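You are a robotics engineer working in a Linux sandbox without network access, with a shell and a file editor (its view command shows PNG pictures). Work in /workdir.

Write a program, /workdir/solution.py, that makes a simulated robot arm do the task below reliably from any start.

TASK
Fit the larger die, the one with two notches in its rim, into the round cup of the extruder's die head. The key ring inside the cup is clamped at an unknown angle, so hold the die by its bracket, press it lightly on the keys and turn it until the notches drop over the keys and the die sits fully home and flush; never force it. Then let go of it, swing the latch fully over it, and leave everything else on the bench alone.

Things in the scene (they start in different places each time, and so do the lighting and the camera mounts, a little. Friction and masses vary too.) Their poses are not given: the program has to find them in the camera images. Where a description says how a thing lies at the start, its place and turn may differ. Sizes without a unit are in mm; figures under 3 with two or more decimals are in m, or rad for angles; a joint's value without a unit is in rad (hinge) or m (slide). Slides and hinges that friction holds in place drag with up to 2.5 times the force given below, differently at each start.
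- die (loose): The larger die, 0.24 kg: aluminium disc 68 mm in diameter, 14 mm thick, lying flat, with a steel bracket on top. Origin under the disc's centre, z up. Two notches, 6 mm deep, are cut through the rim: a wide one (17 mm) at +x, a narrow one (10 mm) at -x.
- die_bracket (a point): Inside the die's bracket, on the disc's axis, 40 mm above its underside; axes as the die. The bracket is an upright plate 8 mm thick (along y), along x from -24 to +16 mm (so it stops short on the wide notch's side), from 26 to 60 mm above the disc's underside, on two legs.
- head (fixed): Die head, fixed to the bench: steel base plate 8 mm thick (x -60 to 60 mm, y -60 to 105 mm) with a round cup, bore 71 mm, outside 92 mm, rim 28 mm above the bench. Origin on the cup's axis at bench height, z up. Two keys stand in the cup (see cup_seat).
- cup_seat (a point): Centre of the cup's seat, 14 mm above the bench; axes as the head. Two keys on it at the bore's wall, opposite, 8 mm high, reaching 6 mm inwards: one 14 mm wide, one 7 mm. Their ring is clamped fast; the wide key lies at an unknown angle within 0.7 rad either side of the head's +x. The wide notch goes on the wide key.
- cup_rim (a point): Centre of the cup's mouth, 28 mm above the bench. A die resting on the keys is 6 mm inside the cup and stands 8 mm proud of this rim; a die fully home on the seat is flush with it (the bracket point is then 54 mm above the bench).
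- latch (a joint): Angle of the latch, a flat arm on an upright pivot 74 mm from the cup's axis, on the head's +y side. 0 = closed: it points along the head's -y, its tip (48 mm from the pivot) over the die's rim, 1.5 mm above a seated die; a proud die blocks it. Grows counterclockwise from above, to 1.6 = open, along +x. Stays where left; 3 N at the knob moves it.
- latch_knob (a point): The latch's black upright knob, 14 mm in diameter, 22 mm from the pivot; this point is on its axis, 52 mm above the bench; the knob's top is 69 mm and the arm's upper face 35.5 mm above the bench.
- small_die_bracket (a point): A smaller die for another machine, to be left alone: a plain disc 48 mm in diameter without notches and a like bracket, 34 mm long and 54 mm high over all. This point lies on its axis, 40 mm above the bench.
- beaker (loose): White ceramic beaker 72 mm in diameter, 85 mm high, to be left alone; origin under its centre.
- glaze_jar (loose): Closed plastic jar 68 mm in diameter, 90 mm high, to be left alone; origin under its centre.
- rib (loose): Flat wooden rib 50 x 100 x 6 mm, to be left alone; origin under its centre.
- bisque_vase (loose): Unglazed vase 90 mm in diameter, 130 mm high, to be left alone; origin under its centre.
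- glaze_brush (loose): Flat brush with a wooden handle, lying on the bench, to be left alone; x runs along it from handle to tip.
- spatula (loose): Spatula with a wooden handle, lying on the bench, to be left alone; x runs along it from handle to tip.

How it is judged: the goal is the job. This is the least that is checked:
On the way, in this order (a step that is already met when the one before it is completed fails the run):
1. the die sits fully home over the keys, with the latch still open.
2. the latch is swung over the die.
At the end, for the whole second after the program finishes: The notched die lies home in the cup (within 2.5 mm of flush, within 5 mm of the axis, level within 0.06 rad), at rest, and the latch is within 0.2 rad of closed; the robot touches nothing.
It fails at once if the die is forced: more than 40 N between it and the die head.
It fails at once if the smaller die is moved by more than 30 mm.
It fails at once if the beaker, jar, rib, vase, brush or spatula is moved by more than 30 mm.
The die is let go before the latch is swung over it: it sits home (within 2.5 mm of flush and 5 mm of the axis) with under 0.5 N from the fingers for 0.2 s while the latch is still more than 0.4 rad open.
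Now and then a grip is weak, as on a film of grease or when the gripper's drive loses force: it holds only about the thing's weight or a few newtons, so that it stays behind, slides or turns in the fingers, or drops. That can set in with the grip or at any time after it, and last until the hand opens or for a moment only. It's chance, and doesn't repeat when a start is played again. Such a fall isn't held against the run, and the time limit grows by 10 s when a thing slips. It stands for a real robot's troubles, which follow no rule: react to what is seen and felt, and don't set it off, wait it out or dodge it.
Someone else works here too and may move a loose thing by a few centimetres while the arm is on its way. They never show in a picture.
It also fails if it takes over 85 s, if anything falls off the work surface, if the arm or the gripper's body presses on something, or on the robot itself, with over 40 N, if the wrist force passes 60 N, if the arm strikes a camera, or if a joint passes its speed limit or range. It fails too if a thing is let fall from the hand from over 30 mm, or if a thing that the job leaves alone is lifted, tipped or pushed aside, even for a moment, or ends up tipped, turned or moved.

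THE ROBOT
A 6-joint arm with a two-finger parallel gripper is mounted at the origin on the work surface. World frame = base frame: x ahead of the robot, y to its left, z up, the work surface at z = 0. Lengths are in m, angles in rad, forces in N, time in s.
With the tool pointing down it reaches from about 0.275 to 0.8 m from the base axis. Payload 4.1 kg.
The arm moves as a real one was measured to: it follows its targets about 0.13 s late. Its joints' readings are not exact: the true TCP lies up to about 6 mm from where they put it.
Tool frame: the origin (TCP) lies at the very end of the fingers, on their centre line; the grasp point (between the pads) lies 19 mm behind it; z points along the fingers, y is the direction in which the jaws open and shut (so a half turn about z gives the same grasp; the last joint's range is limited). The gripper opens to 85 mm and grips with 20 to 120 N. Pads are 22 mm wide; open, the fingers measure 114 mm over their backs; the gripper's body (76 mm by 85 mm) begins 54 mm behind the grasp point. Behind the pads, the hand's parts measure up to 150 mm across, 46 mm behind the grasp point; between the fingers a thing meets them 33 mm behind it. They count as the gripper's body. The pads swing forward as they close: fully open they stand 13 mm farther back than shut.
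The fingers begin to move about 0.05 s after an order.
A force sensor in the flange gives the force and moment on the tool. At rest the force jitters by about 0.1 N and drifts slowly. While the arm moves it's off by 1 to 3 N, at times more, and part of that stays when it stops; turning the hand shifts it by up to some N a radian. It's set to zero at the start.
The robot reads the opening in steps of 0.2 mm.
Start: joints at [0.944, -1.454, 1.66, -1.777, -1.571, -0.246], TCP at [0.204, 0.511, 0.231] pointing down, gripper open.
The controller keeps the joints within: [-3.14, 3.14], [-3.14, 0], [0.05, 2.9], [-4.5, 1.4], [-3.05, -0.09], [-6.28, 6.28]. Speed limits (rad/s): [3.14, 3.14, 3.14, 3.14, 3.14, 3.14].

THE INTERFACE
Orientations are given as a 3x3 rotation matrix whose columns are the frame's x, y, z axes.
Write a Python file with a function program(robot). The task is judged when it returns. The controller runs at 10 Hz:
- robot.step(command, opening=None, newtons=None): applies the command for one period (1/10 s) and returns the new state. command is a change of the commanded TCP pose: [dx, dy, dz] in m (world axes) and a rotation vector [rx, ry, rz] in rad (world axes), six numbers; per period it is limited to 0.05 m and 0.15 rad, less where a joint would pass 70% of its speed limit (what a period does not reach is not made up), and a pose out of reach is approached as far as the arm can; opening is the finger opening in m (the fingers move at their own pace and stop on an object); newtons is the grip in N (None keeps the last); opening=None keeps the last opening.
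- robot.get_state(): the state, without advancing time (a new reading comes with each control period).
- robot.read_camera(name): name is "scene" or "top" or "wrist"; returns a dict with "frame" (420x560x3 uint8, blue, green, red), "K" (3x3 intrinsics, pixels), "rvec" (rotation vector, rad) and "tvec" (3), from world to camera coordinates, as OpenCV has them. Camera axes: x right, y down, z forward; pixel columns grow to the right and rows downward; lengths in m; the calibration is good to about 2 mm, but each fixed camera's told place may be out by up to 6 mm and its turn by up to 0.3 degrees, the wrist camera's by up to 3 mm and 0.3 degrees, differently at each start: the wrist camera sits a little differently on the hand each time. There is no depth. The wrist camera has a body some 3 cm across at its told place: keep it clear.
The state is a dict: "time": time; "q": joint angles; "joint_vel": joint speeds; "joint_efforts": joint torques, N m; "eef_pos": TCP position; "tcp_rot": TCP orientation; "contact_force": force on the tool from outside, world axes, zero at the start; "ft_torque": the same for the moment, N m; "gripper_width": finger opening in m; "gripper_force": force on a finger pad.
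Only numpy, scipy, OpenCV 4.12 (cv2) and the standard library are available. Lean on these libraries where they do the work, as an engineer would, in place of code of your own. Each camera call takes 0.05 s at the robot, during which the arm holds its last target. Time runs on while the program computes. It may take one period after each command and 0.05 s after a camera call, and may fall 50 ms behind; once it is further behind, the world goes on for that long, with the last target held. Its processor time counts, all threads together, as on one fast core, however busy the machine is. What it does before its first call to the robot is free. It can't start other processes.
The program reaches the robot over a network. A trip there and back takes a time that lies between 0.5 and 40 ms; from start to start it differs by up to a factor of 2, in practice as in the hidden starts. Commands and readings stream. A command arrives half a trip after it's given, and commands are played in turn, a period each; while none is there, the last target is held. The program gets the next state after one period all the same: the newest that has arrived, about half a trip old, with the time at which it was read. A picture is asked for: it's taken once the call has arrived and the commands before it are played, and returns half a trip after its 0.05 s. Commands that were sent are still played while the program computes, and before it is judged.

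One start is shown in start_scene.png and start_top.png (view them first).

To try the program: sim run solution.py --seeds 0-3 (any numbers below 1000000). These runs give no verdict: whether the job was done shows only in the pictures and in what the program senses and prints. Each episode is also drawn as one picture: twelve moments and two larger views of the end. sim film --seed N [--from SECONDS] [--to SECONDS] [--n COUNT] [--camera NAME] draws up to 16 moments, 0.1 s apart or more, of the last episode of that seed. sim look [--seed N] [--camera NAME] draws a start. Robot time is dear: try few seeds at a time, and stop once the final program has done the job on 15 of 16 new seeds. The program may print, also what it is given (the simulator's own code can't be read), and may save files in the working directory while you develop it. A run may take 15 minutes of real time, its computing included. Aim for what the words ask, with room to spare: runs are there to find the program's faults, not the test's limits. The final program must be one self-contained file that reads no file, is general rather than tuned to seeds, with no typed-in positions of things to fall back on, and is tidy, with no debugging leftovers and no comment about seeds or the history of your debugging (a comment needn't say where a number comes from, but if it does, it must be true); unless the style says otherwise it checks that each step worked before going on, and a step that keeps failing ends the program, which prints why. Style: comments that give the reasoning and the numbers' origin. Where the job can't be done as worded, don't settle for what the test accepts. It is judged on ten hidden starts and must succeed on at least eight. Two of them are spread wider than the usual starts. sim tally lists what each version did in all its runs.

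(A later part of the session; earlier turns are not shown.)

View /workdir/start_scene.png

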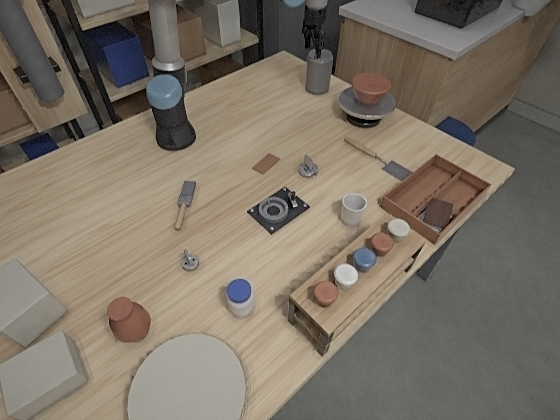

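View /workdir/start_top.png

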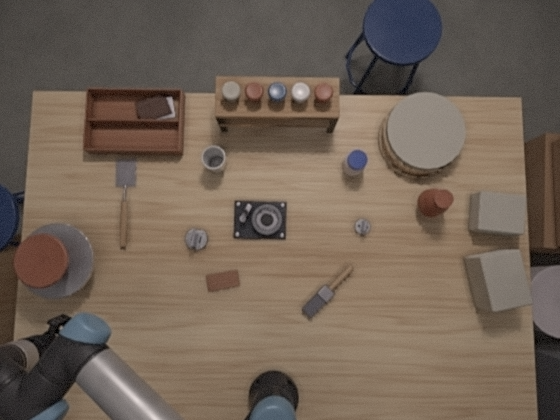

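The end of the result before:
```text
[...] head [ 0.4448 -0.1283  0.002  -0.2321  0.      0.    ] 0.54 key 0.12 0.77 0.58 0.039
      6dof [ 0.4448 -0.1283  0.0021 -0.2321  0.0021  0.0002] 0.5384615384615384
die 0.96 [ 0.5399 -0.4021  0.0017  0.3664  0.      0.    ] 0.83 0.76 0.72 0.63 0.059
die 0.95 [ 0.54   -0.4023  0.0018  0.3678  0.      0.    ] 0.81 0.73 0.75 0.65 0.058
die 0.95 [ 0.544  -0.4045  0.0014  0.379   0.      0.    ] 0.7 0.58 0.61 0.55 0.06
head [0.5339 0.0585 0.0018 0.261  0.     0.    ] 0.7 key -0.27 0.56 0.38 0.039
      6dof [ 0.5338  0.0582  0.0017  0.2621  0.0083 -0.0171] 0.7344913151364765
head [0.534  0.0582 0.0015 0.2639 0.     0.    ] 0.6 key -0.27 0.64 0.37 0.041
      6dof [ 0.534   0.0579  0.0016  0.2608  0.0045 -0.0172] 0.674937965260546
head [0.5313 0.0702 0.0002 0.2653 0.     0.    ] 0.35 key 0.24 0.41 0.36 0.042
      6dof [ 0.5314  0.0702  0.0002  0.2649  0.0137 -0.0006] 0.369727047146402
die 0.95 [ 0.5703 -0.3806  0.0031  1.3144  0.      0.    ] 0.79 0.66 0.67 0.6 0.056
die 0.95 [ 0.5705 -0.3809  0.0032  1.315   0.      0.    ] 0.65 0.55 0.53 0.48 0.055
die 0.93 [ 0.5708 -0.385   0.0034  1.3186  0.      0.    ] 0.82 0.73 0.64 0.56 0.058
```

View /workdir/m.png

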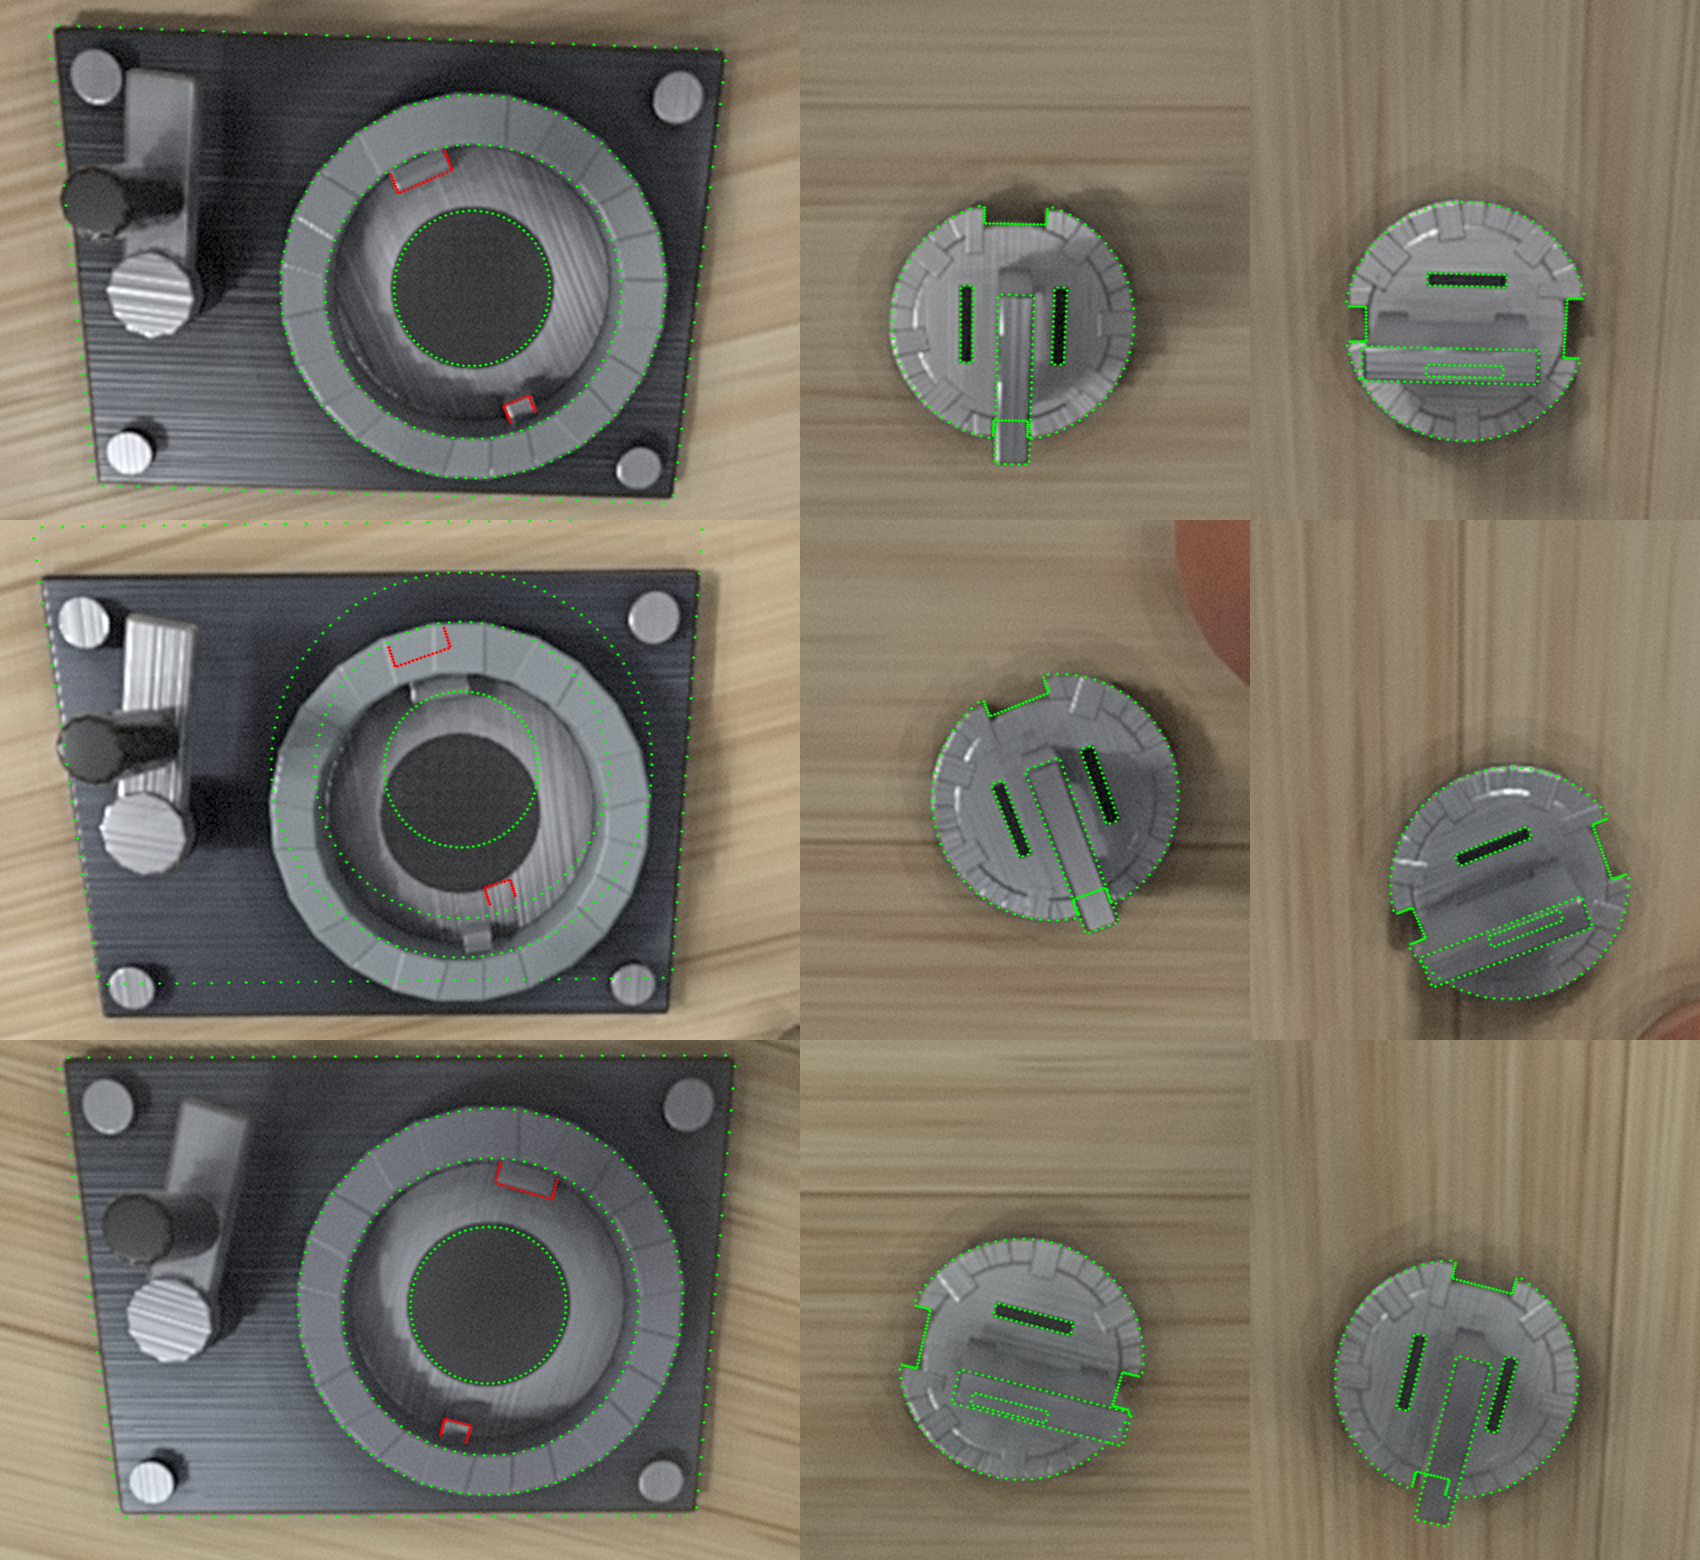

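```bash
cd /workdir; cat > solution.py <<'E'
"""Fit the notched die into the die head and swing the latch over it.

The fixed cameras say roughly where things are. Everything exact is measured with the wrist
camera, by fitting the parts' edges to its pictures. The cup and the die in the fingers are seen
by the same camera at nearly the same place, so the errors of the camera's mount and of the
joints (several mm) all but cancel, as the 1.5 mm of play in the bore demands. The last
millimetres are done by feel.

A pose is [x, y, z, yaw, pitch, roll] in the world. Lengths are in m, except where the edge
models are drawn, which is in mm. The hand always points down; its yaw is that of its x axis,
the side on which the camera sits.
"""
from dataclasses import dataclass

import cv2
import numpy as np
from scipy.optimize import least_squares
from scipy.spatial.transform import Rotation

MM = 0.001
UP = np.array([0.0, 0.0, 1.0])

# Heights above the bench, from the task's description.
SEAT_Z, KEY_Z, RIM_Z = 14 * MM, 22 * MM, 28 * MM
DISC_TOP = 14 * MM
KEY_RANGE = 0.7
PIVOT = np.array([0.0, 74 * MM, 0.0])
KNOB_ARM, KNOB_RADIUS = 22 * MM, 7 * MM

TRAVEL_Z = 0.15       # fingertips above the tallest loose thing, the 130 mm vase
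LOOK_Z = 0.11         # above the 90 mm jar, which may stand next to the head
HOVER = 0.08          # fingertips over the die's underside: 20 mm above the bracket
GRASP = 0.028         # the same when holding it: the pads cover the plate (26 to 60 mm)
CARRY_Z = 0.10        # the die's underside, clear of the jar, the beaker and the knob
KNOB_Z = 0.052        # fingertips between the pivot's cap and the knob's top (69 mm)

OPEN, AJAR = 0.085, 0.040     # ajar leaves 16 mm on either side of the bracket
GRIP_N = 60
PRESS_N = 5.0                 # "lightly": twice the die's weight, an eighth of the limit
TRIES = 4


class Failed(Exception):
    """A step cannot be done; the text says why."""


def wrap(angle):
    return (angle + np.pi) % (2 * np.pi) - np.pi


def heading(angle):
    return np.array([np.cos(angle), np.sin(angle), 0.0])


def rot_z(angle):
    return Rotation.from_euler("z", angle).as_matrix()


def at_height(point, z):
    return np.array([point[0], point[1], z])


def level_pose(point, yaw):
    return np.array([*point, yaw, 0.0, 0.0])


# ---------------------------------------------------------------------------------------------
# Edge models: arrays of (point, tangent) pairs in the part's own frame.

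def line(a, b, z, spacing=1.5):
    a, b = np.array([*a, z], float), np.array([*b, z], float)
    length = np.linalg.norm(b - a)
    n = max(2, round(length / spacing))
    points = a + np.outer((np.arange(n) + 0.5) / n, b - a)
    return np.stack([points * MM, np.tile((b - a) / length, (n, 1))], 1)


def box(x0, x1, y0, y1, z, spacing=1.5):
    corners = [(x0, y0), (x1, y0), (x1, y1), (x0, y1)]
    return np.vstack([line(corners[i - 1], corners[i], z, spacing) for i in range(4)])


def circle(radius, z, x=0.0, spacing=2.5):
    a = np.linspace(0, 2 * np.pi, round(2 * np.pi * radius / spacing), endpoint=False)
    points = np.stack([x + radius * np.cos(a), radius * np.sin(a), 0 * a + z], 1)
    return np.stack([points * MM, np.stack([-np.sin(a), np.cos(a), 0 * a], 1)], 1)


def tab(inner, outer, width, z):
    """Three sides of a key, notch or arm that runs along x: its end at inner, and its flanks."""
    h = width / 2
    flanks = [line((inner, y), (outer, y), z, 0.7) for y in (-h, h)]
    return np.vstack([line((inner, -h), (inner, h), z, 1.0), *flanks])


# Sizes are the task's, but for those measured in wrist pictures: the dark hole in the seat, the
# slots in the die's face, the latch's width, and the 0.1 to 0.2 mm that the cup's facets add.
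PLATE = box(-60, 60, -60, 105, 8, spacing=5)
COVERED_HEAD = np.vstack([PLATE, circle(46.2, 28)])
EMPTY_HEAD = np.vstack([COVERED_HEAD, circle(35.6, 28), circle(20, 14, spacing=1.5)])
KEYS = np.vstack([tab(29.5, 34.5, 14, 22), tab(-29.5, -34.5, 7, 22)])
LATCH = np.vstack([tab(48, 30, 16, 35.5), circle(7, 69, x=22, spacing=1.0)])

DISC = circle(34, 14)
DISC = DISC[abs(DISC[:, 0, 1]) > 9.5 * MM]
SLOTS = np.vstack([box(-11, 11, y - 1.75, y + 1.75, 14) for y in (-13, 13)])
NOTCHES = np.vstack([tab(28, 32.5, 17, 14), tab(-28, -33, 10, 14)])
BRACKET = box(-24, 16, -4, 4, 60)
DIE = np.vstack([DISC, SLOTS, NOTCHES, BRACKET])
# The fingers hide the half of the die that is turned away from the camera.
HELD_DIE = np.vstack([part[part[:, 0, 0] > x * MM]
                      for part, x in ((DISC, -10), (SLOTS, 0), (NOTCHES, 0))])


def placed(model, poses):
    """World points and tangents of a model at one pose, or at each of many."""
    poses = np.asarray(poses)
    turn = np.swapaxes(Rotation.from_euler("ZYX", poses[..., 3:]).as_matrix(), -1, -2)
    return model[:, 0] @ turn + poses[..., None, :3], model[:, 1] @ turn


def varied(pose, **offsets):
    """All poses on a grid of offsets about a pose, such as varied(pose, x=[...], yaw=[...])."""
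    axes = [offsets.get(name, [0.0]) for name in ("x", "y", "z", "yaw", "pitch", "roll")]
    return pose + np.stack(np.meshgrid(*axes), -1).reshape(-1, 6)


def span(half, step):
    n = round(half / step)
    return np.arange(-n, n + 1) * step


# ---------------------------------------------------------------------------------------------
# Pictures

def sample(image, uv):
    return cv2.remap(image, uv.astype(np.float32), None, cv2.INTER_LINEAR,
                     borderMode=cv2.BORDER_REPLICATE)


def saturate(contrast):
    """0 to 1, so that many faint edges count for more than one glint."""
    return contrast / (contrast + 0.06)


class View:
    """One picture with its camera, whose told place is corrected by shift."""

    def __init__(self, shot, shift=0.0):
        turn = cv2.Rodrigues(np.array(shot["rvec"], float))[0]
        self.eye = -turn.T @ np.ravel(shot["tvec"]) + shift
        self.matrix = np.array(shot["K"]) @ turn
        self.colour = cv2.GaussianBlur(shot["frame"].astype(np.float32), (0, 0), 0.8)
        # Metal and wood can be equally bright, so edges are also sought in red less blue.
        # Slopes are taken relative to the local brightness, which takes the lighting out.
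        blue, green, red = cv2.split(self.colour)
        light = (blue + green + red) / 3
        level = cv2.GaussianBlur(light, (0, 0), 8) + 12
        self.slopes = cv2.merge([cv2.Sobel(channel, -1, dx, 1 - dx, scale=1 / 8) / level
                                 for channel in (light, 1.5 * (red - blue)) for dx in (1, 0)])

    def project(self, points):
        p = (points - self.eye) @ self.matrix.T
        return p[..., :2] / p[..., 2:]

    def plan(self, xs, ys, z):
        """The picture as a map of the plane at height z."""
        x, y = np.meshgrid(xs, ys)
        return sample(self.colour, self.project(np.stack([x, y, 0 * x + z], -1)))

    def edges(self, model, poses):
        """Pixels and unit normals of a model's edges."""
        points, tangents = placed(model, poses)
        uv = self.project(points)
        along = self.project(points + MM * tangents) - uv
        return uv, along[..., ::-1] * [1, -1] / np.linalg.norm(along, axis=-1, keepdims=True)

    def contrast(self, uv, normal):
        s = sample(self.slopes, uv)
        nu, nv = normal[..., 0], normal[..., 1]
        return np.hypot(s[..., 0] * nu + s[..., 1] * nv, s[..., 2] * nu + s[..., 3] * nv)

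    def scores(self, model, poses):
        """How well the picture's edges bear out the model at each pose."""
        return saturate(self.contrast(*self.edges(model, poses))).mean(1)

    def best(self, model, poses):
        return poses[self.scores(model, poses).argmax()]

    def fit(self, model, pose, free=(0, 1, 2, 3), reaches=(5, 3, 2)):
        """Pull the model onto the nearest edges, sought ever fewer pixels to either side.

        Returns the pose and the share of the model that ends within a pixel of an edge.
        """
        pose, free = np.array(pose), list(free)
        for reach in reaches:
            uv, normal = self.edges(model, pose)
            steps = span(reach, 0.25)
            contrast = self.contrast(uv[:, None] + steps[:, None] * normal[:, None],
                                     normal[:, None])
            nearest = (contrast * np.exp(-0.5 * (steps / (1.5 * reach)) ** 2)).argmax(1)
            found = uv + steps[nearest, None] * normal
            weight = saturate(contrast[np.arange(len(uv)), nearest])

            def misfit(values):
                pose[free] = values
                return np.sum((self.project(placed(model, pose)[0]) - found) * normal, 1)

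            result = least_squares(lambda values: weight * misfit(values), pose[free],
                                   loss="cauchy", f_scale=reach / 6, x_scale="jac", max_nfev=8)
            error = misfit(result.x)
        return pose, np.mean((abs(error) < 1.0) & (weight > 0.3))


def survey(robot):
    """Rough pose of the head, and the places most like the die, from the fixed cameras."""
    cell = 3 * MM
    xs, ys = np.arange(0.2, 0.83, cell), np.arange(-0.65, 0.65, cell)      # the arm's reach
    plans = [View(robot.read_camera(name)).plan(xs, ys, DISC_TOP) + 1
             for name in ("top", "scene")]

    def peak(score):
        _, value, _, (i, j) = cv2.minMaxLoc(score)
        return value, np.array([xs[i], ys[j], 0.0])

    def mean_over(mask):
        return mask / mask.sum()

    # The head is a dark plate on a light bench, with a lighter cup off its centre.
    light = plans[0].mean(2)
    dark = np.clip((0.65 - light / np.median(light)) / 0.25, 0, 1)
    u, v = np.meshgrid(span(0.135, cell), span(0.135, cell))
    r = np.hypot(u, v)
    heads = []
    for yaw in np.arange(-np.pi, np.pi, np.pi / 24):
        x, y = u * np.cos(yaw) + v * np.sin(yaw), v * np.cos(yaw) - u * np.sin(yaw)
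        outside = np.maximum(abs(x) - 0.06, abs(y - 0.0225) - 0.0825)
        pattern = (mean_over((outside < 0) & (r > 0.048))
                   - 0.7 * mean_over((outside > 0) & (outside < 0.015))
                   - 0.3 * mean_over((r > 0.022) & (r < 0.045)))
        heads.append((*peak(cv2.filter2D(dark, -1, pattern)), yaw))
    _, centre, yaw = max(heads, key=lambda head: head[0])

    # The die is a grey disc with wood all round it. Taller things, such as the beaker, lean
    # different ways in the two cameras and so score less.
    pattern = mean_over(r < 0.033) - mean_over((r > 0.038) & (r < 0.052))
    score = 0
    for plan in plans:
        warmth = np.log(plan[..., 2] / plan[..., 0])
        grey = np.clip((0.8 - warmth / np.median(warmth)) / 0.4, 0, 1)
        score = score + cv2.filter2D(grey, -1, pattern)
    places = []
    for _ in range(3):
        places.append(peak(score)[1])
        score[np.hypot(*np.meshgrid(xs - places[-1][0], ys - places[-1][1])) < 0.06] = -2
    return level_pose(centre, yaw), places


def see_head(view, guess, model):
    grid = span(21 * MM, 1.5 * MM)
    pose = view.best(model[::2], varied(guess, x=grid, y=grid))
    pose = view.best(model, varied(pose, z=span(9 * MM, 3 * MM), yaw=span(0.15, 0.015)))
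    pose, share = view.fit(model, pose, reaches=(8, 5, 3, 2))
    return pose if share > 0.45 else None


def see_die(view, near, heights, reach):
    """The die, lying within reach of a point with its underside at about one of the heights.

    The round rim gives the place. Slots, notches and bracket then give the turn, but for a half
    turn, which only the unequal notches and the bracket's short end can settle.
    """
    grid = span(reach, 1.5 * MM)
    fits = []
    for z in heights:
        pose = view.best(DISC, varied(level_pose(at_height(near, z), 0.0), x=grid, y=grid))
        nudge = span(1.5 * MM, 1.5 * MM)
        pose = view.best(DIE[::2], varied(pose, x=nudge, y=nudge, yaw=span(np.pi, 0.05)))
        fits.append(view.fit(DIE, pose))
    pose, share = max(fits, key=lambda fit: fit[1])
    pose = view.best(np.vstack([NOTCHES, BRACKET]), varied(pose, yaw=[0, np.pi]))
    pose, share = view.fit(DIE, pose, reaches=(3, 2))
    return pose if share > 0.5 else None


def see_latch(view, head):
    """The latch's angle."""
    angles = np.arange(-0.3, 1.9, 0.01)
    pivot = level_pose(head[:3] + rot_z(head[3]) @ PIVOT, head[3] - np.pi / 2)
    return angles[view.scores(LATCH, varied(pivot, yaw=angles)).argmax()]


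# ---------------------------------------------------------------------------------------------
# Motion

class Arm:
    """The robot with its commanded pose, since it takes only changes of that pose."""

    def __init__(self, robot):
        self.robot = robot
        self.state = robot.get_state()
        self.pos = np.array(self.state["eef_pos"])
        self.yaw = self.read_yaw()
        self.mount = np.zeros(3)        # the camera's true place less its told one, hand axes
        self.bias = np.zeros(6)

    def read_yaw(self):
        x_axis = np.array(self.state["tcp_rot"])[:, 0]
        return np.arctan2(x_axis[1], x_axis[0])

    def nearest(self, yaw):
        """The same direction, within half a turn of the hand's, unless that winds up the wrist."""
        yaw = self.yaw + wrap(yaw - self.yaw)
        return yaw if abs(yaw) < 4.5 else wrap(yaw)

    def step(self, shift=(0.0, 0.0, 0.0), turn=0.0, opening=None):
        self.state = self.robot.step([*shift, 0.0, 0.0, turn], opening, GRIP_N)
        self.pos = self.pos + shift
        self.yaw += turn

    def wait(self, periods, opening=None):
        for _ in range(periods):
            self.step(opening=opening)

    def move(self, pos, yaw=None, speed=0.35, opening=None, stop=None):
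        """Go in a straight line, easing in and out. Returns False if stop() cut it short."""
        shift, turn = pos - self.pos, 0.0 if yaw is None else yaw - self.yaw
        swing = wrap(np.arctan2(pos[1], pos[0]) - np.arctan2(self.pos[1], self.pos[0]))
        # The peak speed is 1.5 times the mean. It must stay under the controller's limits for
        # the hand's turn (1.5 rad/s) and the last joint (2.2 rad/s), or motion would be lost.
        seconds = 1.5 * max(np.linalg.norm(shift) / speed, abs(turn) / 1.4, abs(turn - swing) / 1.9)
        u = np.linspace(0, 1, max(3, int(np.ceil(10 * seconds))) + 1)
        for part in np.diff(u * u * (3 - 2 * u)):
            self.step(part * shift, part * turn, opening)
            if stop and stop():
                return False
        return True

    def rise(self, z, opening=None):
        if self.pos[2] < z - MM:
            self.move(at_height(self.pos, z), opening=opening)

    def look(self):
        """A wrist picture at rest: the lag leaves under 0.1 mm of a move after 0.4 s."""
        self.wait(4)
        return View(self.robot.read_camera("wrist"), rot_z(self.yaw) @ self.mount)

    def look_at(self, point, yaw, z, back=0.045, stop=None):
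        """Look from nearly straight above, for which the hand stands back from the point."""
        self.move(at_height(point, z) - back * heading(yaw), yaw, opening=OPEN)
        view = self.look()
        if np.linalg.norm(self.state["eef_pos"] - self.pos) > MM:     # it was out of reach
            self.pos = np.array(self.state["eef_pos"])
            self.yaw += wrap(self.read_yaw() - self.yaw)
        return view

    def wrench(self):
        """Force and moment since the last tare."""
        return np.concatenate([self.state["contact_force"], self.state["ft_torque"]]) - self.bias

    def tare(self):
        """Every move leaves the sensor some N off, so it is zeroed at rest before each touch."""
        readings = []
        for _ in range(2):
            self.step()
            readings.append(self.wrench())
        self.bias = self.bias + np.mean(readings, 0)

    def lower(self, z, speed):
        """Go down to z. If something is in the way, back off from it and return False."""
        self.tare()
        if self.move(at_height(self.pos, z), speed=speed, stop=lambda: self.wrench()[2] > 6):
            return True
        self.step([0.0, 0.0, self.state["eef_pos"][2] + MM - self.pos[2]])
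        return False

    def holding(self):
        """The fingers are as far apart as the 8 mm bracket is thick."""
        return 0.004 < self.state["gripper_width"] < 0.013


# ---------------------------------------------------------------------------------------------
# The job

@dataclass
class Head:
    pose: np.ndarray
    key_yaw: float      # the wide key's direction in the world


def measure_head(arm, guess):
    """Measure the head, its keys and the camera's mount from two pictures."""
    for _ in range(TRIES):
        yaw_a = guess[3] + np.pi / 2
        view_a = arm.look_at(guess, yaw_a, LOOK_Z + 0.02, back=0.02)
        pose_a = see_head(view_a, guess, EMPTY_HEAD)
        if pose_a is None:
            guess = guess + [0, 0, 0, np.pi - 2 * np.pi * (guess[3] > 0), 0, 0]
            continue
        angles = span(KEY_RANGE + 0.05, 0.01)
        scores = view_a.scores(KEYS, varied(pose_a, yaw=angles))
        # The second picture is taken with the hand turned as it will be with the die in the cup.
        yaw_b = pose_a[3] + angles[scores.argmax()]
        view_b = arm.look_at(pose_a, yaw_b, LOOK_Z)
        pose = see_head(view_b, pose_a, EMPTY_HEAD)
        if pose is None:
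            continue
        scores += view_b.scores(KEYS, varied(pose, yaw=angles))
        # An error in the mount turns with the hand while the cup stays put, which tells it.
        arm.mount[:2] = np.linalg.solve((rot_z(yaw_a) - rot_z(yaw_b))[:2, :2], (pose - pose_a)[:2])
        pose[:3] += rot_z(yaw_b) @ arm.mount
        return Head(pose, pose[3] + angles[scores.argmax()])
    raise Failed("the die head was not recognised")


def die_heights(head, place):
    """What the die may lie on at a place: the bench, or else the plate, seat, keys or rim."""
    if np.linalg.norm((place - head.pose[:3])[:2]) > 0.15:
        return [head.pose[2]]
    return head.pose[2] + np.array([0.0, 8 * MM, SEAT_Z, KEY_Z, RIM_Z])


def find_die(arm, head, places):
    """Look at each of the places in turn. 66 mm of reach allows for its being moved meanwhile."""
    for place in places:
        arm.rise(TRAVEL_Z, OPEN)
        view = arm.look_at(place, np.arctan2(place[1], place[0]), TRAVEL_Z)
        die = see_die(view, place, die_heights(head, place), 0.066)
        if die is not None:
            return die
    return None


def see_held_die(arm, expected):
    """Pose of the die in the fingers, or None. Between flat pads it can only slide and pitch."""
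    view = arm.look()
    guess = level_pose(arm.pos + rot_z(arm.yaw) @ expected, arm.yaw)
    slides = np.outer(span(9 * MM, MM), [*heading(arm.yaw), 0, 0, 0])
    poses = np.vstack([varied(guess + slide, z=span(16 * MM, 2 * MM)) for slide in slides])
    pose, share = view.fit(HELD_DIE, view.best(HELD_DIE, poses), reaches=(3, 2, 2))
    return pose if share > 0.6 and arm.holding() else None


def in_hand(arm, die):
    return rot_z(-arm.yaw) @ (die[:3] - arm.pos)


def grasp(arm, die):
    """Take the die by its bracket, camera on the wide notch's side. Returns its place in hand."""
    for _ in range(TRIES):
        arm.move(at_height(die, max(arm.pos[2], die[2] + HOVER)), arm.nearest(die[3]), opening=OPEN)
        arm.move(die[:3] + HOVER * UP)
        seen = see_die(arm.look(), die, [die[2]], 0.045)
        if seen is None:
            return None
        moved = np.linalg.norm((seen - die)[:2]) > 4 * MM or abs(wrap(seen[3] - die[3])) > 0.15
        die = seen
        if not moved:
            break
    else:
        return None
    arm.move(die[:3] + HOVER * UP, arm.nearest(die[3]), opening=AJAR)
    if not arm.lower(die[2] + GRASP, speed=0.06):
        return None
    arm.wait(7, opening=0.0)
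    held = see_held_die(arm, -GRASP * UP)
    return None if held is None else in_hand(arm, held)


def set_down(arm, z):
    """Lower the hand until the die rests on something, to z at most, and let go."""
    arm.wait(3)
    if arm.lower(min(z + 0.025, arm.pos[2]), speed=0.08):
        arm.lower(z, speed=0.015)
    arm.wait(6, opening=AJAR)


def carry(arm, head, offset, yaw):
    """Lift the die and bring it to 8 mm above the rim. Returns its place in hand, or None."""
    start = arm.pos.copy()

    def dropped():
        return not arm.holding()

    # A first short lift shows whether the die comes along, while a fall would still be harmless.
    arm.move(start + 0.015 * UP)
    held = see_held_die(arm, offset)
    if held is None or np.linalg.norm(in_hand(arm, held) - offset) > 2.5 * MM:
        set_down(arm, start[2])
        return None
    above = head.pose[:3] - rot_z(yaw) @ offset
    near = np.linalg.norm((above - start)[:2]) < 0.02
    z = above[2] + (RIM_Z + 0.02 if near else CARRY_Z)
    if not (arm.move(at_height(start, z), stop=dropped)
            and arm.move(at_height(above, z), yaw, stop=dropped)
            and arm.move(above + (RIM_Z + 0.02) * UP, speed=0.2, stop=dropped)):
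        return None
    held = see_held_die(arm, offset)
    if held is None:
        if arm.holding():
            arm.rise(z)
            arm.move(at_height(start, z))
            set_down(arm, start[2])
        return None
    return in_hand(arm, held)


def press_step(arm, turn=0.0, offset=np.zeros(3)):
    """One period of pressing with PRESS_N, turning about the die's axis."""
    force = arm.wrench()[:3]
    shift = (rot_z(arm.yaw) - rot_z(arm.yaw + turn)) @ offset
    shift[2] = np.clip(0.06 * MM * (force[2] - PRESS_N), -0.3 * MM, 0.5 * MM)
    side = np.linalg.norm(force[:2])
    if side > 4:
        shift[:2] += force[:2] / side * min(0.03 * MM * (side - 4), 0.3 * MM)
    arm.step(shift, turn)


def insert(arm, head, offset):
    """Press the die on the keys and turn it until it drops. Returns whether it went home."""
    def height():
        return arm.state["eef_pos"][2] + offset[2] - head.pose[2]

    def touch(floor):
        while height() > floor and arm.holding():
            if arm.wrench()[2] > PRESS_N / 2:
                return True
            press_step(arm)
        return False

    arm.move(head.pose[:3] - rot_z(arm.yaw) @ offset + (RIM_Z + 2.5 * MM) * UP, speed=0.08)
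    arm.wait(3)
    arm.tare()
    if not touch(SEAT_Z - 3 * MM):
        return False
    if height() > KEY_Z + 3 * MM:
        return False
    on_keys = height()
    for goal in (head.key_yaw + 0.2, head.pose[3] + KEY_RANGE + 0.05, head.pose[3] - KEY_RANGE - 0.05):
        while abs(goal - arm.yaw) > 0.005 and height() > max(on_keys - 2 * MM, SEAT_Z + 3 * MM):
            if not arm.holding():
                return False
            pressing = arm.wrench()[2] > PRESS_N / 2
            press_step(arm, np.clip(goal - arm.yaw, -0.012, 0.012) if pressing else 0.0, offset)
    if not touch(SEAT_Z - 3 * MM):
        return False
    for _ in range(4):
        press_step(arm)
    return height() < SEAT_Z + 3 * MM


def inspect(arm, head):
    """Look at the head with empty hands. Returns the die's pose (or None) and the latch's angle."""
    arm.rise(LOOK_Z, AJAR)
    view = arm.look_at(head.pose, head.pose[3], LOOK_Z)
    die = see_die(view, head.pose, head.pose[2] + np.array([SEAT_Z, KEY_Z]), 0.012)
    return die, see_latch(view, head.pose)


def is_home(die, head):
    """Within 3 mm of the seat, where a die on the keys would be 8 mm above it."""
    return (die is not None and abs(die[2] - head.pose[2] - SEAT_Z) < 3 * MM
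            and np.linalg.norm((die - head.pose)[:2]) < 4 * MM)


def fit_die(arm, head, places):
    """Get the die home and let go of it. Returns the latch's angle."""
    home = arm.pos.copy()
    die = None
    for _ in range(TRIES + 2):
        if die is None:
            die = find_die(arm, head, places)
        if die is None:
            raise Failed("the die was not found")
        offset = grasp(arm, die)
        if offset is None:
            print("The die was not grasped as planned.")
            arm.wait(4, opening=AJAR)
        else:
            offset = carry(arm, head, offset, head.key_yaw - 0.2)
            if offset is None:
                print("The die slipped.")
        if offset is None:
            die, places = None, [arm.pos.copy()]
            continue
        felt_home = insert(arm, head, offset)
        arm.wait(5, opening=AJAR)
        die, latch = inspect(arm, head)
        if is_home(die, head):
            return latch
        print("The die is not home.")
        places = [head.pose[:3]]
    raise Failed("the die would not go home")


def swing_latch(arm, head, angle):
    """Take the knob loosely between the fingers and lead it round with one pad."""
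    gap = 0.028
    pivot = head.pose[:3] + rot_z(head.pose[3]) @ PIVOT

    def hand(angle, lead):
        yaw = head.pose[3] + angle - np.pi / 2
        return pivot + rot_z(yaw) @ [KNOB_ARM, -lead, KNOB_Z], yaw

    pos, yaw = hand(angle, 0.0)
    arm.move(at_height(pos, LOOK_Z - 0.02), yaw, opening=gap)
    arm.wait(3)
    if not arm.lower(pos[2], speed=0.06):
        return
    arm.wait(2)
    arm.tare()
    lead = gap / 2 - KNOB_RADIUS
    arm.move(*hand(angle, lead), speed=0.02)
    while angle > -0.06 and np.linalg.norm(arm.wrench()[:2]) < 22:
        angle -= 0.06 if angle > 0.2 else 0.015
        pos, yaw = hand(angle, lead)
        arm.step(pos - arm.pos, yaw - arm.yaw)
    arm.wait(2)
    arm.move(*hand(angle, 0.0))


def program(robot):
    arm = Arm(robot)
    try:
        guess, places = survey(robot)
        head = measure_head(arm, guess)
        latch = fit_die(arm, head, places)
        for _ in range(TRIES):
            swing_latch(arm, head, latch)
            die, latch = inspect(arm, head)
            if abs(latch) < 0.1:
                print("The die is home and the latch is closed.")
                return
        raise Failed(f"the latch stays {latch:.2f} rad open")
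    except Failed as reason:
        print(f"Stopped: {reason}.")
E
cat > wrap_tail.py <<'E'

import pickle as _pk, time as _t, traceback as _tb
np.set_printoptions(precision=4,suppress=True,linewidth=170)
_REC={'steps':[],'shots':[],'calls':[],'fits':[]}
class _Proxy:
    def __init__(s,r): s.r=r; s.t=0
    def get_state(s): return s.r.get_state()
    def step(s,c,opening=None,newtons=None):
        st=s.r.step(c,opening,newtons); s.t=st['time']; _REC['steps'].append((np.array(c),opening,st,_cur[-1])); return st
    def read_camera(s,n):
        d=s.r.read_camera(n); _REC['shots'].append((n,d,s.t,_cur[-1],s.r.get_state())); return d
_cur=['main'];_P=[None]
def _trace(name):
    f=globals()[name]
    def g(*a,**k):
        _cur.append(name);n0=len(_REC['fits']);r=f(*a,**k);_cur.pop()
        fits=_REC['fits'][n0:] if name.startswith('see') else []
        print(f'{_P[0].t:5.1f} {name}',r if name!='survey' else (r[0],r[1][0]),[round(float(x[3]),2) for x in fits] or '', a[0].mount if name=='measure_head' else '')
        _REC['calls'].append((name,len(_REC['shots'])-1,r,[x for x in a if isinstance(x,(np.ndarray,list,float))]))
        return r
    globals()[name]=g
for _n in ('survey see_head see_die see_latch see_held_die measure_head grasp carry set_down insert swing_latch').split(): _trace(_n)
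_fit=View.fit
def _f(s,m,p,*a,**k):
    r=_fit(s,m,p,*a,**k);_REC['fits'].append((len(_REC['shots'])-1,m,r[0].copy(),r[1],s.eye.copy()));return r
View.fit=_f
_prog=program
def program(robot):
    _P[0]=_Proxy(robot)
    try:_prog(_P[0])
    finally:
        n=f'data/run_{_t.time_ns()}.pkl';_pk.dump(_REC,open(n,'wb'));print(n)
E
cat > go.sh <<'E'
cat solution.py wrap_tail.py > dbg.py; sim run dbg.py --seeds $1
E
cat > t.py <<'E'
from solution import *
import pickle,glob,time
np.set_printoptions(precision=4,suppress=True,linewidth=150)
_fit=View.fit
def f(s,*a,**k):
    r=_fit(s,*a,**k);print('    share',round(r[1],2),end='');return r
View.fit=f
for f in sorted(glob.glob('data/ex1*')):
    D=pickle.load(open(f,'rb'));h=D['h'];c=D['c'][0];r=[]
    for i in (0,1,2):
        t=time.time();v=View(D['shots'][i][1]);p=see_head(v,np.array([h[1],h[2],0,h[3],0,0]),EMPTY_HEAD);t=time.time()-t
        A=span(.75,.01);s=v.scores(KEYS,varied(p,yaw=A));k=A[s.argmax()]
        print(' head',p,'key',k.round(2),s.max().round(2),s[abs(A-k)>.12].max().round(2),'latch',see_latch(v,p).round(2),round(t,3))
        print(v.fit(EMPTY_HEAD,p,range(6),(2,2))[0],_fit(v,PLATE,p)[0][2],_fit(v,circle(46.2,28),p,(0,1,2))[0][:3],_fit(v,circle(35.6,28),p,(0,1,2))[0][:3],_fit(v,circle(20,14),p,(0,1,2))[0][:3])
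    for i in (3,4,5):
        t=time.time();v=View(D['shots'][i][1]);p=see_die(v,np.array([c[1],c[2],0]),[0],.066);print(' die',p,round(time.time()-t,3),v.scores(np.vstack([NOTCHES,BRACKET]),varied(p,yaw=[0,np.pi])))
E
python3 t.py
```

```text
    share 0.75 head [ 0.637  -0.0989  0.0035 -0.2971  0.      0.    ] key 0.44 0.52 0.33 latch 1.45 0.071
    share 0.78[ 0.6368 -0.0991  0.0034 -0.2975  0.0032 -0.0146] 0.0017313927063472778 [ 0.637  -0.0989  0.0041] [ 0.6369 -0.0987  0.0031] [ 0.6389 -0.0994  0.0131]
    share 0.68 head [ 0.6369 -0.0992  0.0032 -0.2973  0.      0.    ] key 0.44 0.58 0.31 latch 1.44 0.066
    share 0.74[ 0.6368 -0.0994  0.0031 -0.2985  0.003  -0.0149] 0.0015363262832722147 [ 0.6371 -0.0993  0.0038] [ 0.6369 -0.0992  0.003 ] [ 0.6383 -0.0995  0.0122]
    share 0.62 head [ 0.64   -0.1014  0.0039 -0.3082  0.      0.    ] key 0.45 0.6 0.38 latch 0.79 0.061
    share 0.62[ 0.6399 -0.1015  0.0038 -0.31    0.0047 -0.0084] 0.001438056917603715 [ 0.6401 -0.1014  0.0042] [ 0.6398 -0.1015  0.0031] [ 0.6405 -0.1005  0.0126]
    share 0.84    share 0.83 die [ 0.5456 -0.3389  0.0015 -0.0155  0.      0.    ] 0.179 [0.5207 0.3614]
    share 0.82    share 0.82 die [ 0.5457 -0.3395  0.002  -0.0127  0.      0.    ] 0.133 [0.5556 0.3831]
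    share 0.73    share 0.74 die [ 0.5493 -0.3413  0.0015 -0.029   0.      0.    ] 0.116 [0.5506 0.4008]
    share 0.68 head [ 0.4411 -0.1254  0.0007 -0.2547  0.      0.    ] key 0.14 0.57 0.42 latch 1.39 0.054
    share 0.78[ 0.4411 -0.1258  0.0004 -0.2535 -0.0089 -0.0232] -0.002033766829933974 [ 0.4413 -0.1255  0.0016] [ 0.4408 -0.1252 -0.0008] [ 0.4431 -0.1261  0.0109]
    share 0.64 head [ 0.441  -0.1257  0.0005 -0.2517  0.      0.    ] key 0.14 0.6 0.41 latch 1.38 0.048
    share 0.71[ 0.4409 -0.1259  0.0002 -0.2549  0.0011 -0.0199] -0.0018430218174278127 [ 0.4412 -0.1257  0.0013] [ 0.4409 -0.1255 -0.0006] [ 0.4424 -0.1262  0.0095]
    share 0.64 head [ 0.4447 -0.1283  0.0011 -0.2424  0.      0.    ] key 0.13 0.71 0.47 latch 0.13 0.055
    share 0.65[ 0.4448 -0.1283  0.0011 -0.2403 -0.0046 -0.0001] -0.0015433089071165875 [ 0.4448 -0.1283  0.0017] [ 0.4446 -0.1284  0.0001] [ 0.4451 -0.1276  0.0102]
    share 0.82    share 0.82 die [ 0.5397 -0.4022  0.0007  0.369   0.      0.    ] 0.118 [0.5059 0.3515]
    share 0.82    share 0.82 die [ 0.5398 -0.4023  0.0014  0.3707  0.      0.    ] 0.119 [0.552  0.3917]
    share 0.73    share 0.72 die [ 0.544  -0.4046  0.0009  0.3783  0.      0.    ] 0.121 [0.5146 0.3624]
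    share 0.72 head [0.5339 0.0585 0.002  0.261  0.     0.    ] key -0.25 0.46 0.31 latch 1.25 0.051
    share 0.73[ 0.5339  0.0582  0.0019  0.2633  0.0032 -0.016 ] 0.0003337672407610971 [0.5339 0.0585 0.0022] [0.5338 0.0586 0.002 ] [0.5357 0.0592 0.0125]
    share 0.68 head [0.534  0.0582 0.0015 0.2618 0.     0.    ] key -0.27 0.53 0.28 latch 1.26 0.049
    share 0.73[ 0.534   0.058   0.0014  0.2601  0.0052 -0.0139] 0.000160440083933548 [0.5341 0.0583 0.002 ] [0.5339 0.0582 0.0016] [0.5352 0.0588 0.0116]
    share 0.69 head [0.5353 0.0548 0.002  0.2627 0.     0.    ] key -0.27 0.53 0.28 latch 1.26 0.053
    share 0.68[ 0.5355  0.0548  0.002   0.2682 -0.0132 -0.002 ] 0.0005557827875952501 [0.5354 0.0548 0.0025] [0.5352 0.0547 0.0019] [0.5352 0.0562 0.012 ]
    share 0.8    share 0.78 die [ 0.5701 -0.3807  0.0022  1.3154  0.      0.    ] 0.121 [0.5033 0.3432]
    share 0.62    share 0.62 die [ 0.5703 -0.3809  0.0025  1.3128  0.      0.    ] 0.137 [0.4084 0.2907]
    share 0.85    share 0.85 die [ 0.5708 -0.3853  0.0027  1.3185  0.      0.    ] 0.121 [0.4667 0.3139]
```

```bash
cd /workdir; sed -i 's/circle(46.2, 28)/circle(46.3, 28)/; s/circle(20, 14, spacing/circle(20.8, 14, spacing/; s/box(-60, 60, -60, 105, 8, /box(-60, 60, -60, 105, 6.5, /' solution.py; python3 t.py | grep head; bash go.sh 0
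cat > ana.py <<'E'
import pickle,sys,glob,cv2,numpy as np
from solution import View
np.set_printoptions(precision=2,suppress=True,linewidth=170)
def load(i): return pickle.load(open(i if i.endswith('pkl') else sorted(glob.glob('data/run_*'))[int(i)],'rb'))
def steps(D,tags):
    z=D['steps'][0][2]['eef_pos'][2]
    for c,o,s,tag in D['steps']:
        z+=c[2]
        if tag in tags:
            R=np.array(s['tcp_rot']);print(f"{s['time']:.1f} {tag[:6]}",c[:3]*1e3,round(c[5],3),np.array(s['eef_pos'])*1e3,round(np.arctan2(R[1,0],R[0,0]),3),s['contact_force'],s['ft_torque'],round(s['gripper_width']*1e3,1),round(s['gripper_force'],1))
def pics(D,out='m.png'):
    ims=[]
    for i,(n,d,t,tag,st) in enumerate(D['shots']):
        if n!='wrist':continue
        im=d['frame'].copy();v=View(d)
        F=[f for f in D['fits'] if f[0]==i]
        if F:
            f=F[-1];v.eye=f[4]
            for u in v.edges(f[1],f[2])[0][::2]: cv2.circle(im,tuple(np.round(u*16).astype(int)),8,(0,255,0),-1,cv2.LINE_AA,4)
        cv2.putText(im,f'{t:.1f} {tag} {F[-1][3] if F else 0:.2f}',(5,20),0,.6,(0,0,255),2);ims.append(im)
    while len(ims)%3:ims.append(0*im)
    cv2.imwrite(out,np.vstack([np.hstack(ims[i:i+3]) for i in range(0,len(ims),3)]))
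if __name__=='__main__':
    D=load(sys.argv[1]);pics(D);steps(D,sys.argv[2:])
E
python3 ana.py -1 insert swing_latch
```

View /workdir/m.png

```text
    share 1.0 head [ 0.6369 -0.0989  0.0034 -0.2959  0.      0.    ] key 0.44 0.51 0.34 latch 1.45 0.058
    share 0.98 head [ 0.637  -0.0994  0.0033 -0.2968  0.      0.    ] key 0.44 0.57 0.29 latch 1.45 0.056
    share 0.89 head [ 0.64   -0.1015  0.0037 -0.2969  0.      0.    ] key 0.44 0.58 0.39 latch 0.79 0.056
    share 0.96 head [ 0.441  -0.1255  0.0002 -0.2563  0.      0.    ] key 0.14 0.56 0.43 latch 1.4 0.047
    share 0.93 head [ 0.441  -0.1258  0.0003 -0.2537  0.      0.    ] key 0.14 0.6 0.41 latch 1.39 0.046
    share 0.89 head [ 0.4447 -0.1285  0.0009 -0.2539  0.      0.    ] key 0.14 0.69 0.47 latch 0.4 0.044
    share 0.95 head [0.5338 0.0584 0.0017 0.2663 0.     0.    ] key -0.28 0.47 0.31 latch 1.25 0.041
    share 0.98 head [0.5341 0.0582 0.0016 0.2624 0.     0.    ] key -0.27 0.55 0.29 latch 1.25 0.04
    share 0.91 head [0.5354 0.0548 0.0023 0.264  0.     0.    ] key -0.27 0.54 0.28 latch 1.26 0.045
seed 0: ran (36.48 s, 0.75 s of it while the program computed)
  peaks (forces smoothed over 0.04 s; joint_speed as a share of its limit): {'wrist_N': 21.26, 'joint_speed': 0.45}
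  printed:
      0.0 survey (array([ 0.647 , -0.101 ,  0.    , -0.2618,  0.    ,  0.    ]), array([ 0.548, -0.338,  0.   ]))  
      4.2 see_head [ 0.6393 -0.1013  0.0036 -0.2962  0.      0.    ] [0.91] 
      6.0 see_head [ 0.6372 -0.1002  0.0031 -0.2948  0.      0.    ] [0.94] 
      6.0 measure_head Head(pose=array([ 0.6392, -0.0991,  0.0031, -0.2948,  0.    ,  0.    ]), key_yaw=np.float64(0.13518307087677617))  [0.0021 0.0007 0.    ]
      7.8 see_die [ 0.5478 -0.3381  0.0017 -0.0282  0.      0.    ] [0.84, 0.84] 
      9.3 see_die [ 0.5477 -0.3388  0.0022 -0.0126  0.      0.    ] [0.88, 0.88] 
     12.5 see_held_die [ 0.548  -0.3389  0.0039 -0.0078  0.      0.    ] [0.91] 
     12.5 grasp [ 0.0003 -0.0002 -0.0263]  
     13.2 see_held_die [ 0.5478 -0.3388  0.0186 -0.0073  0.      0.    ] [0.9] 
     15.6 see_held_die [ 0.639  -0.099   0.0509 -0.062   0.      0.    ] [0.86] 
     15.6 carry [ 0.0002 -0.     -0.0266]  
     23.7 insert True  
     25.4 see_die [ 0.6393 -0.0989  0.0167  0.1027  0.      0.    ] [0.78, 0.8, 0.79] 
     25.4 see_latch 1.4600000000000015  
     32.5 swing_latch None  
     35.0 see_die [ 0.6394 -0.0989  0.0166  0.1027  0.      0.    ] [0.76, 0.77, 0.75] 
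     35.0 see_latch 0.010000000000000286  
    The die is home and the latch is closed.
    data/run_1799220227934855578.pkl
seed 0 drawn, picture: /workdir/pics/film_6_0.png
1 run
Traceback (most recent call last):
  File "/workdir/ana.py", line 24, in <module>
    D=load(sys.argv[1]);pics(D);steps(D,sys.argv[2:])
  File "/workdir/ana.py", line 4, in load
    def load(i): return pickle.load(open(i if i.endswith('pkl') else sorted(glob.glob('data/run_*'))[int(i)],'rb'))
                        ~~~~~~~~~~~^^^^^^^^^^^^^^^^^^^^^^^^^^^^^^^^^^^^^^^^^^^^^^^^^^^^^^^^^^^^^^^^^^^^^^^^^^^^^^^^
ModuleNotFoundError: No module named 'program'
```

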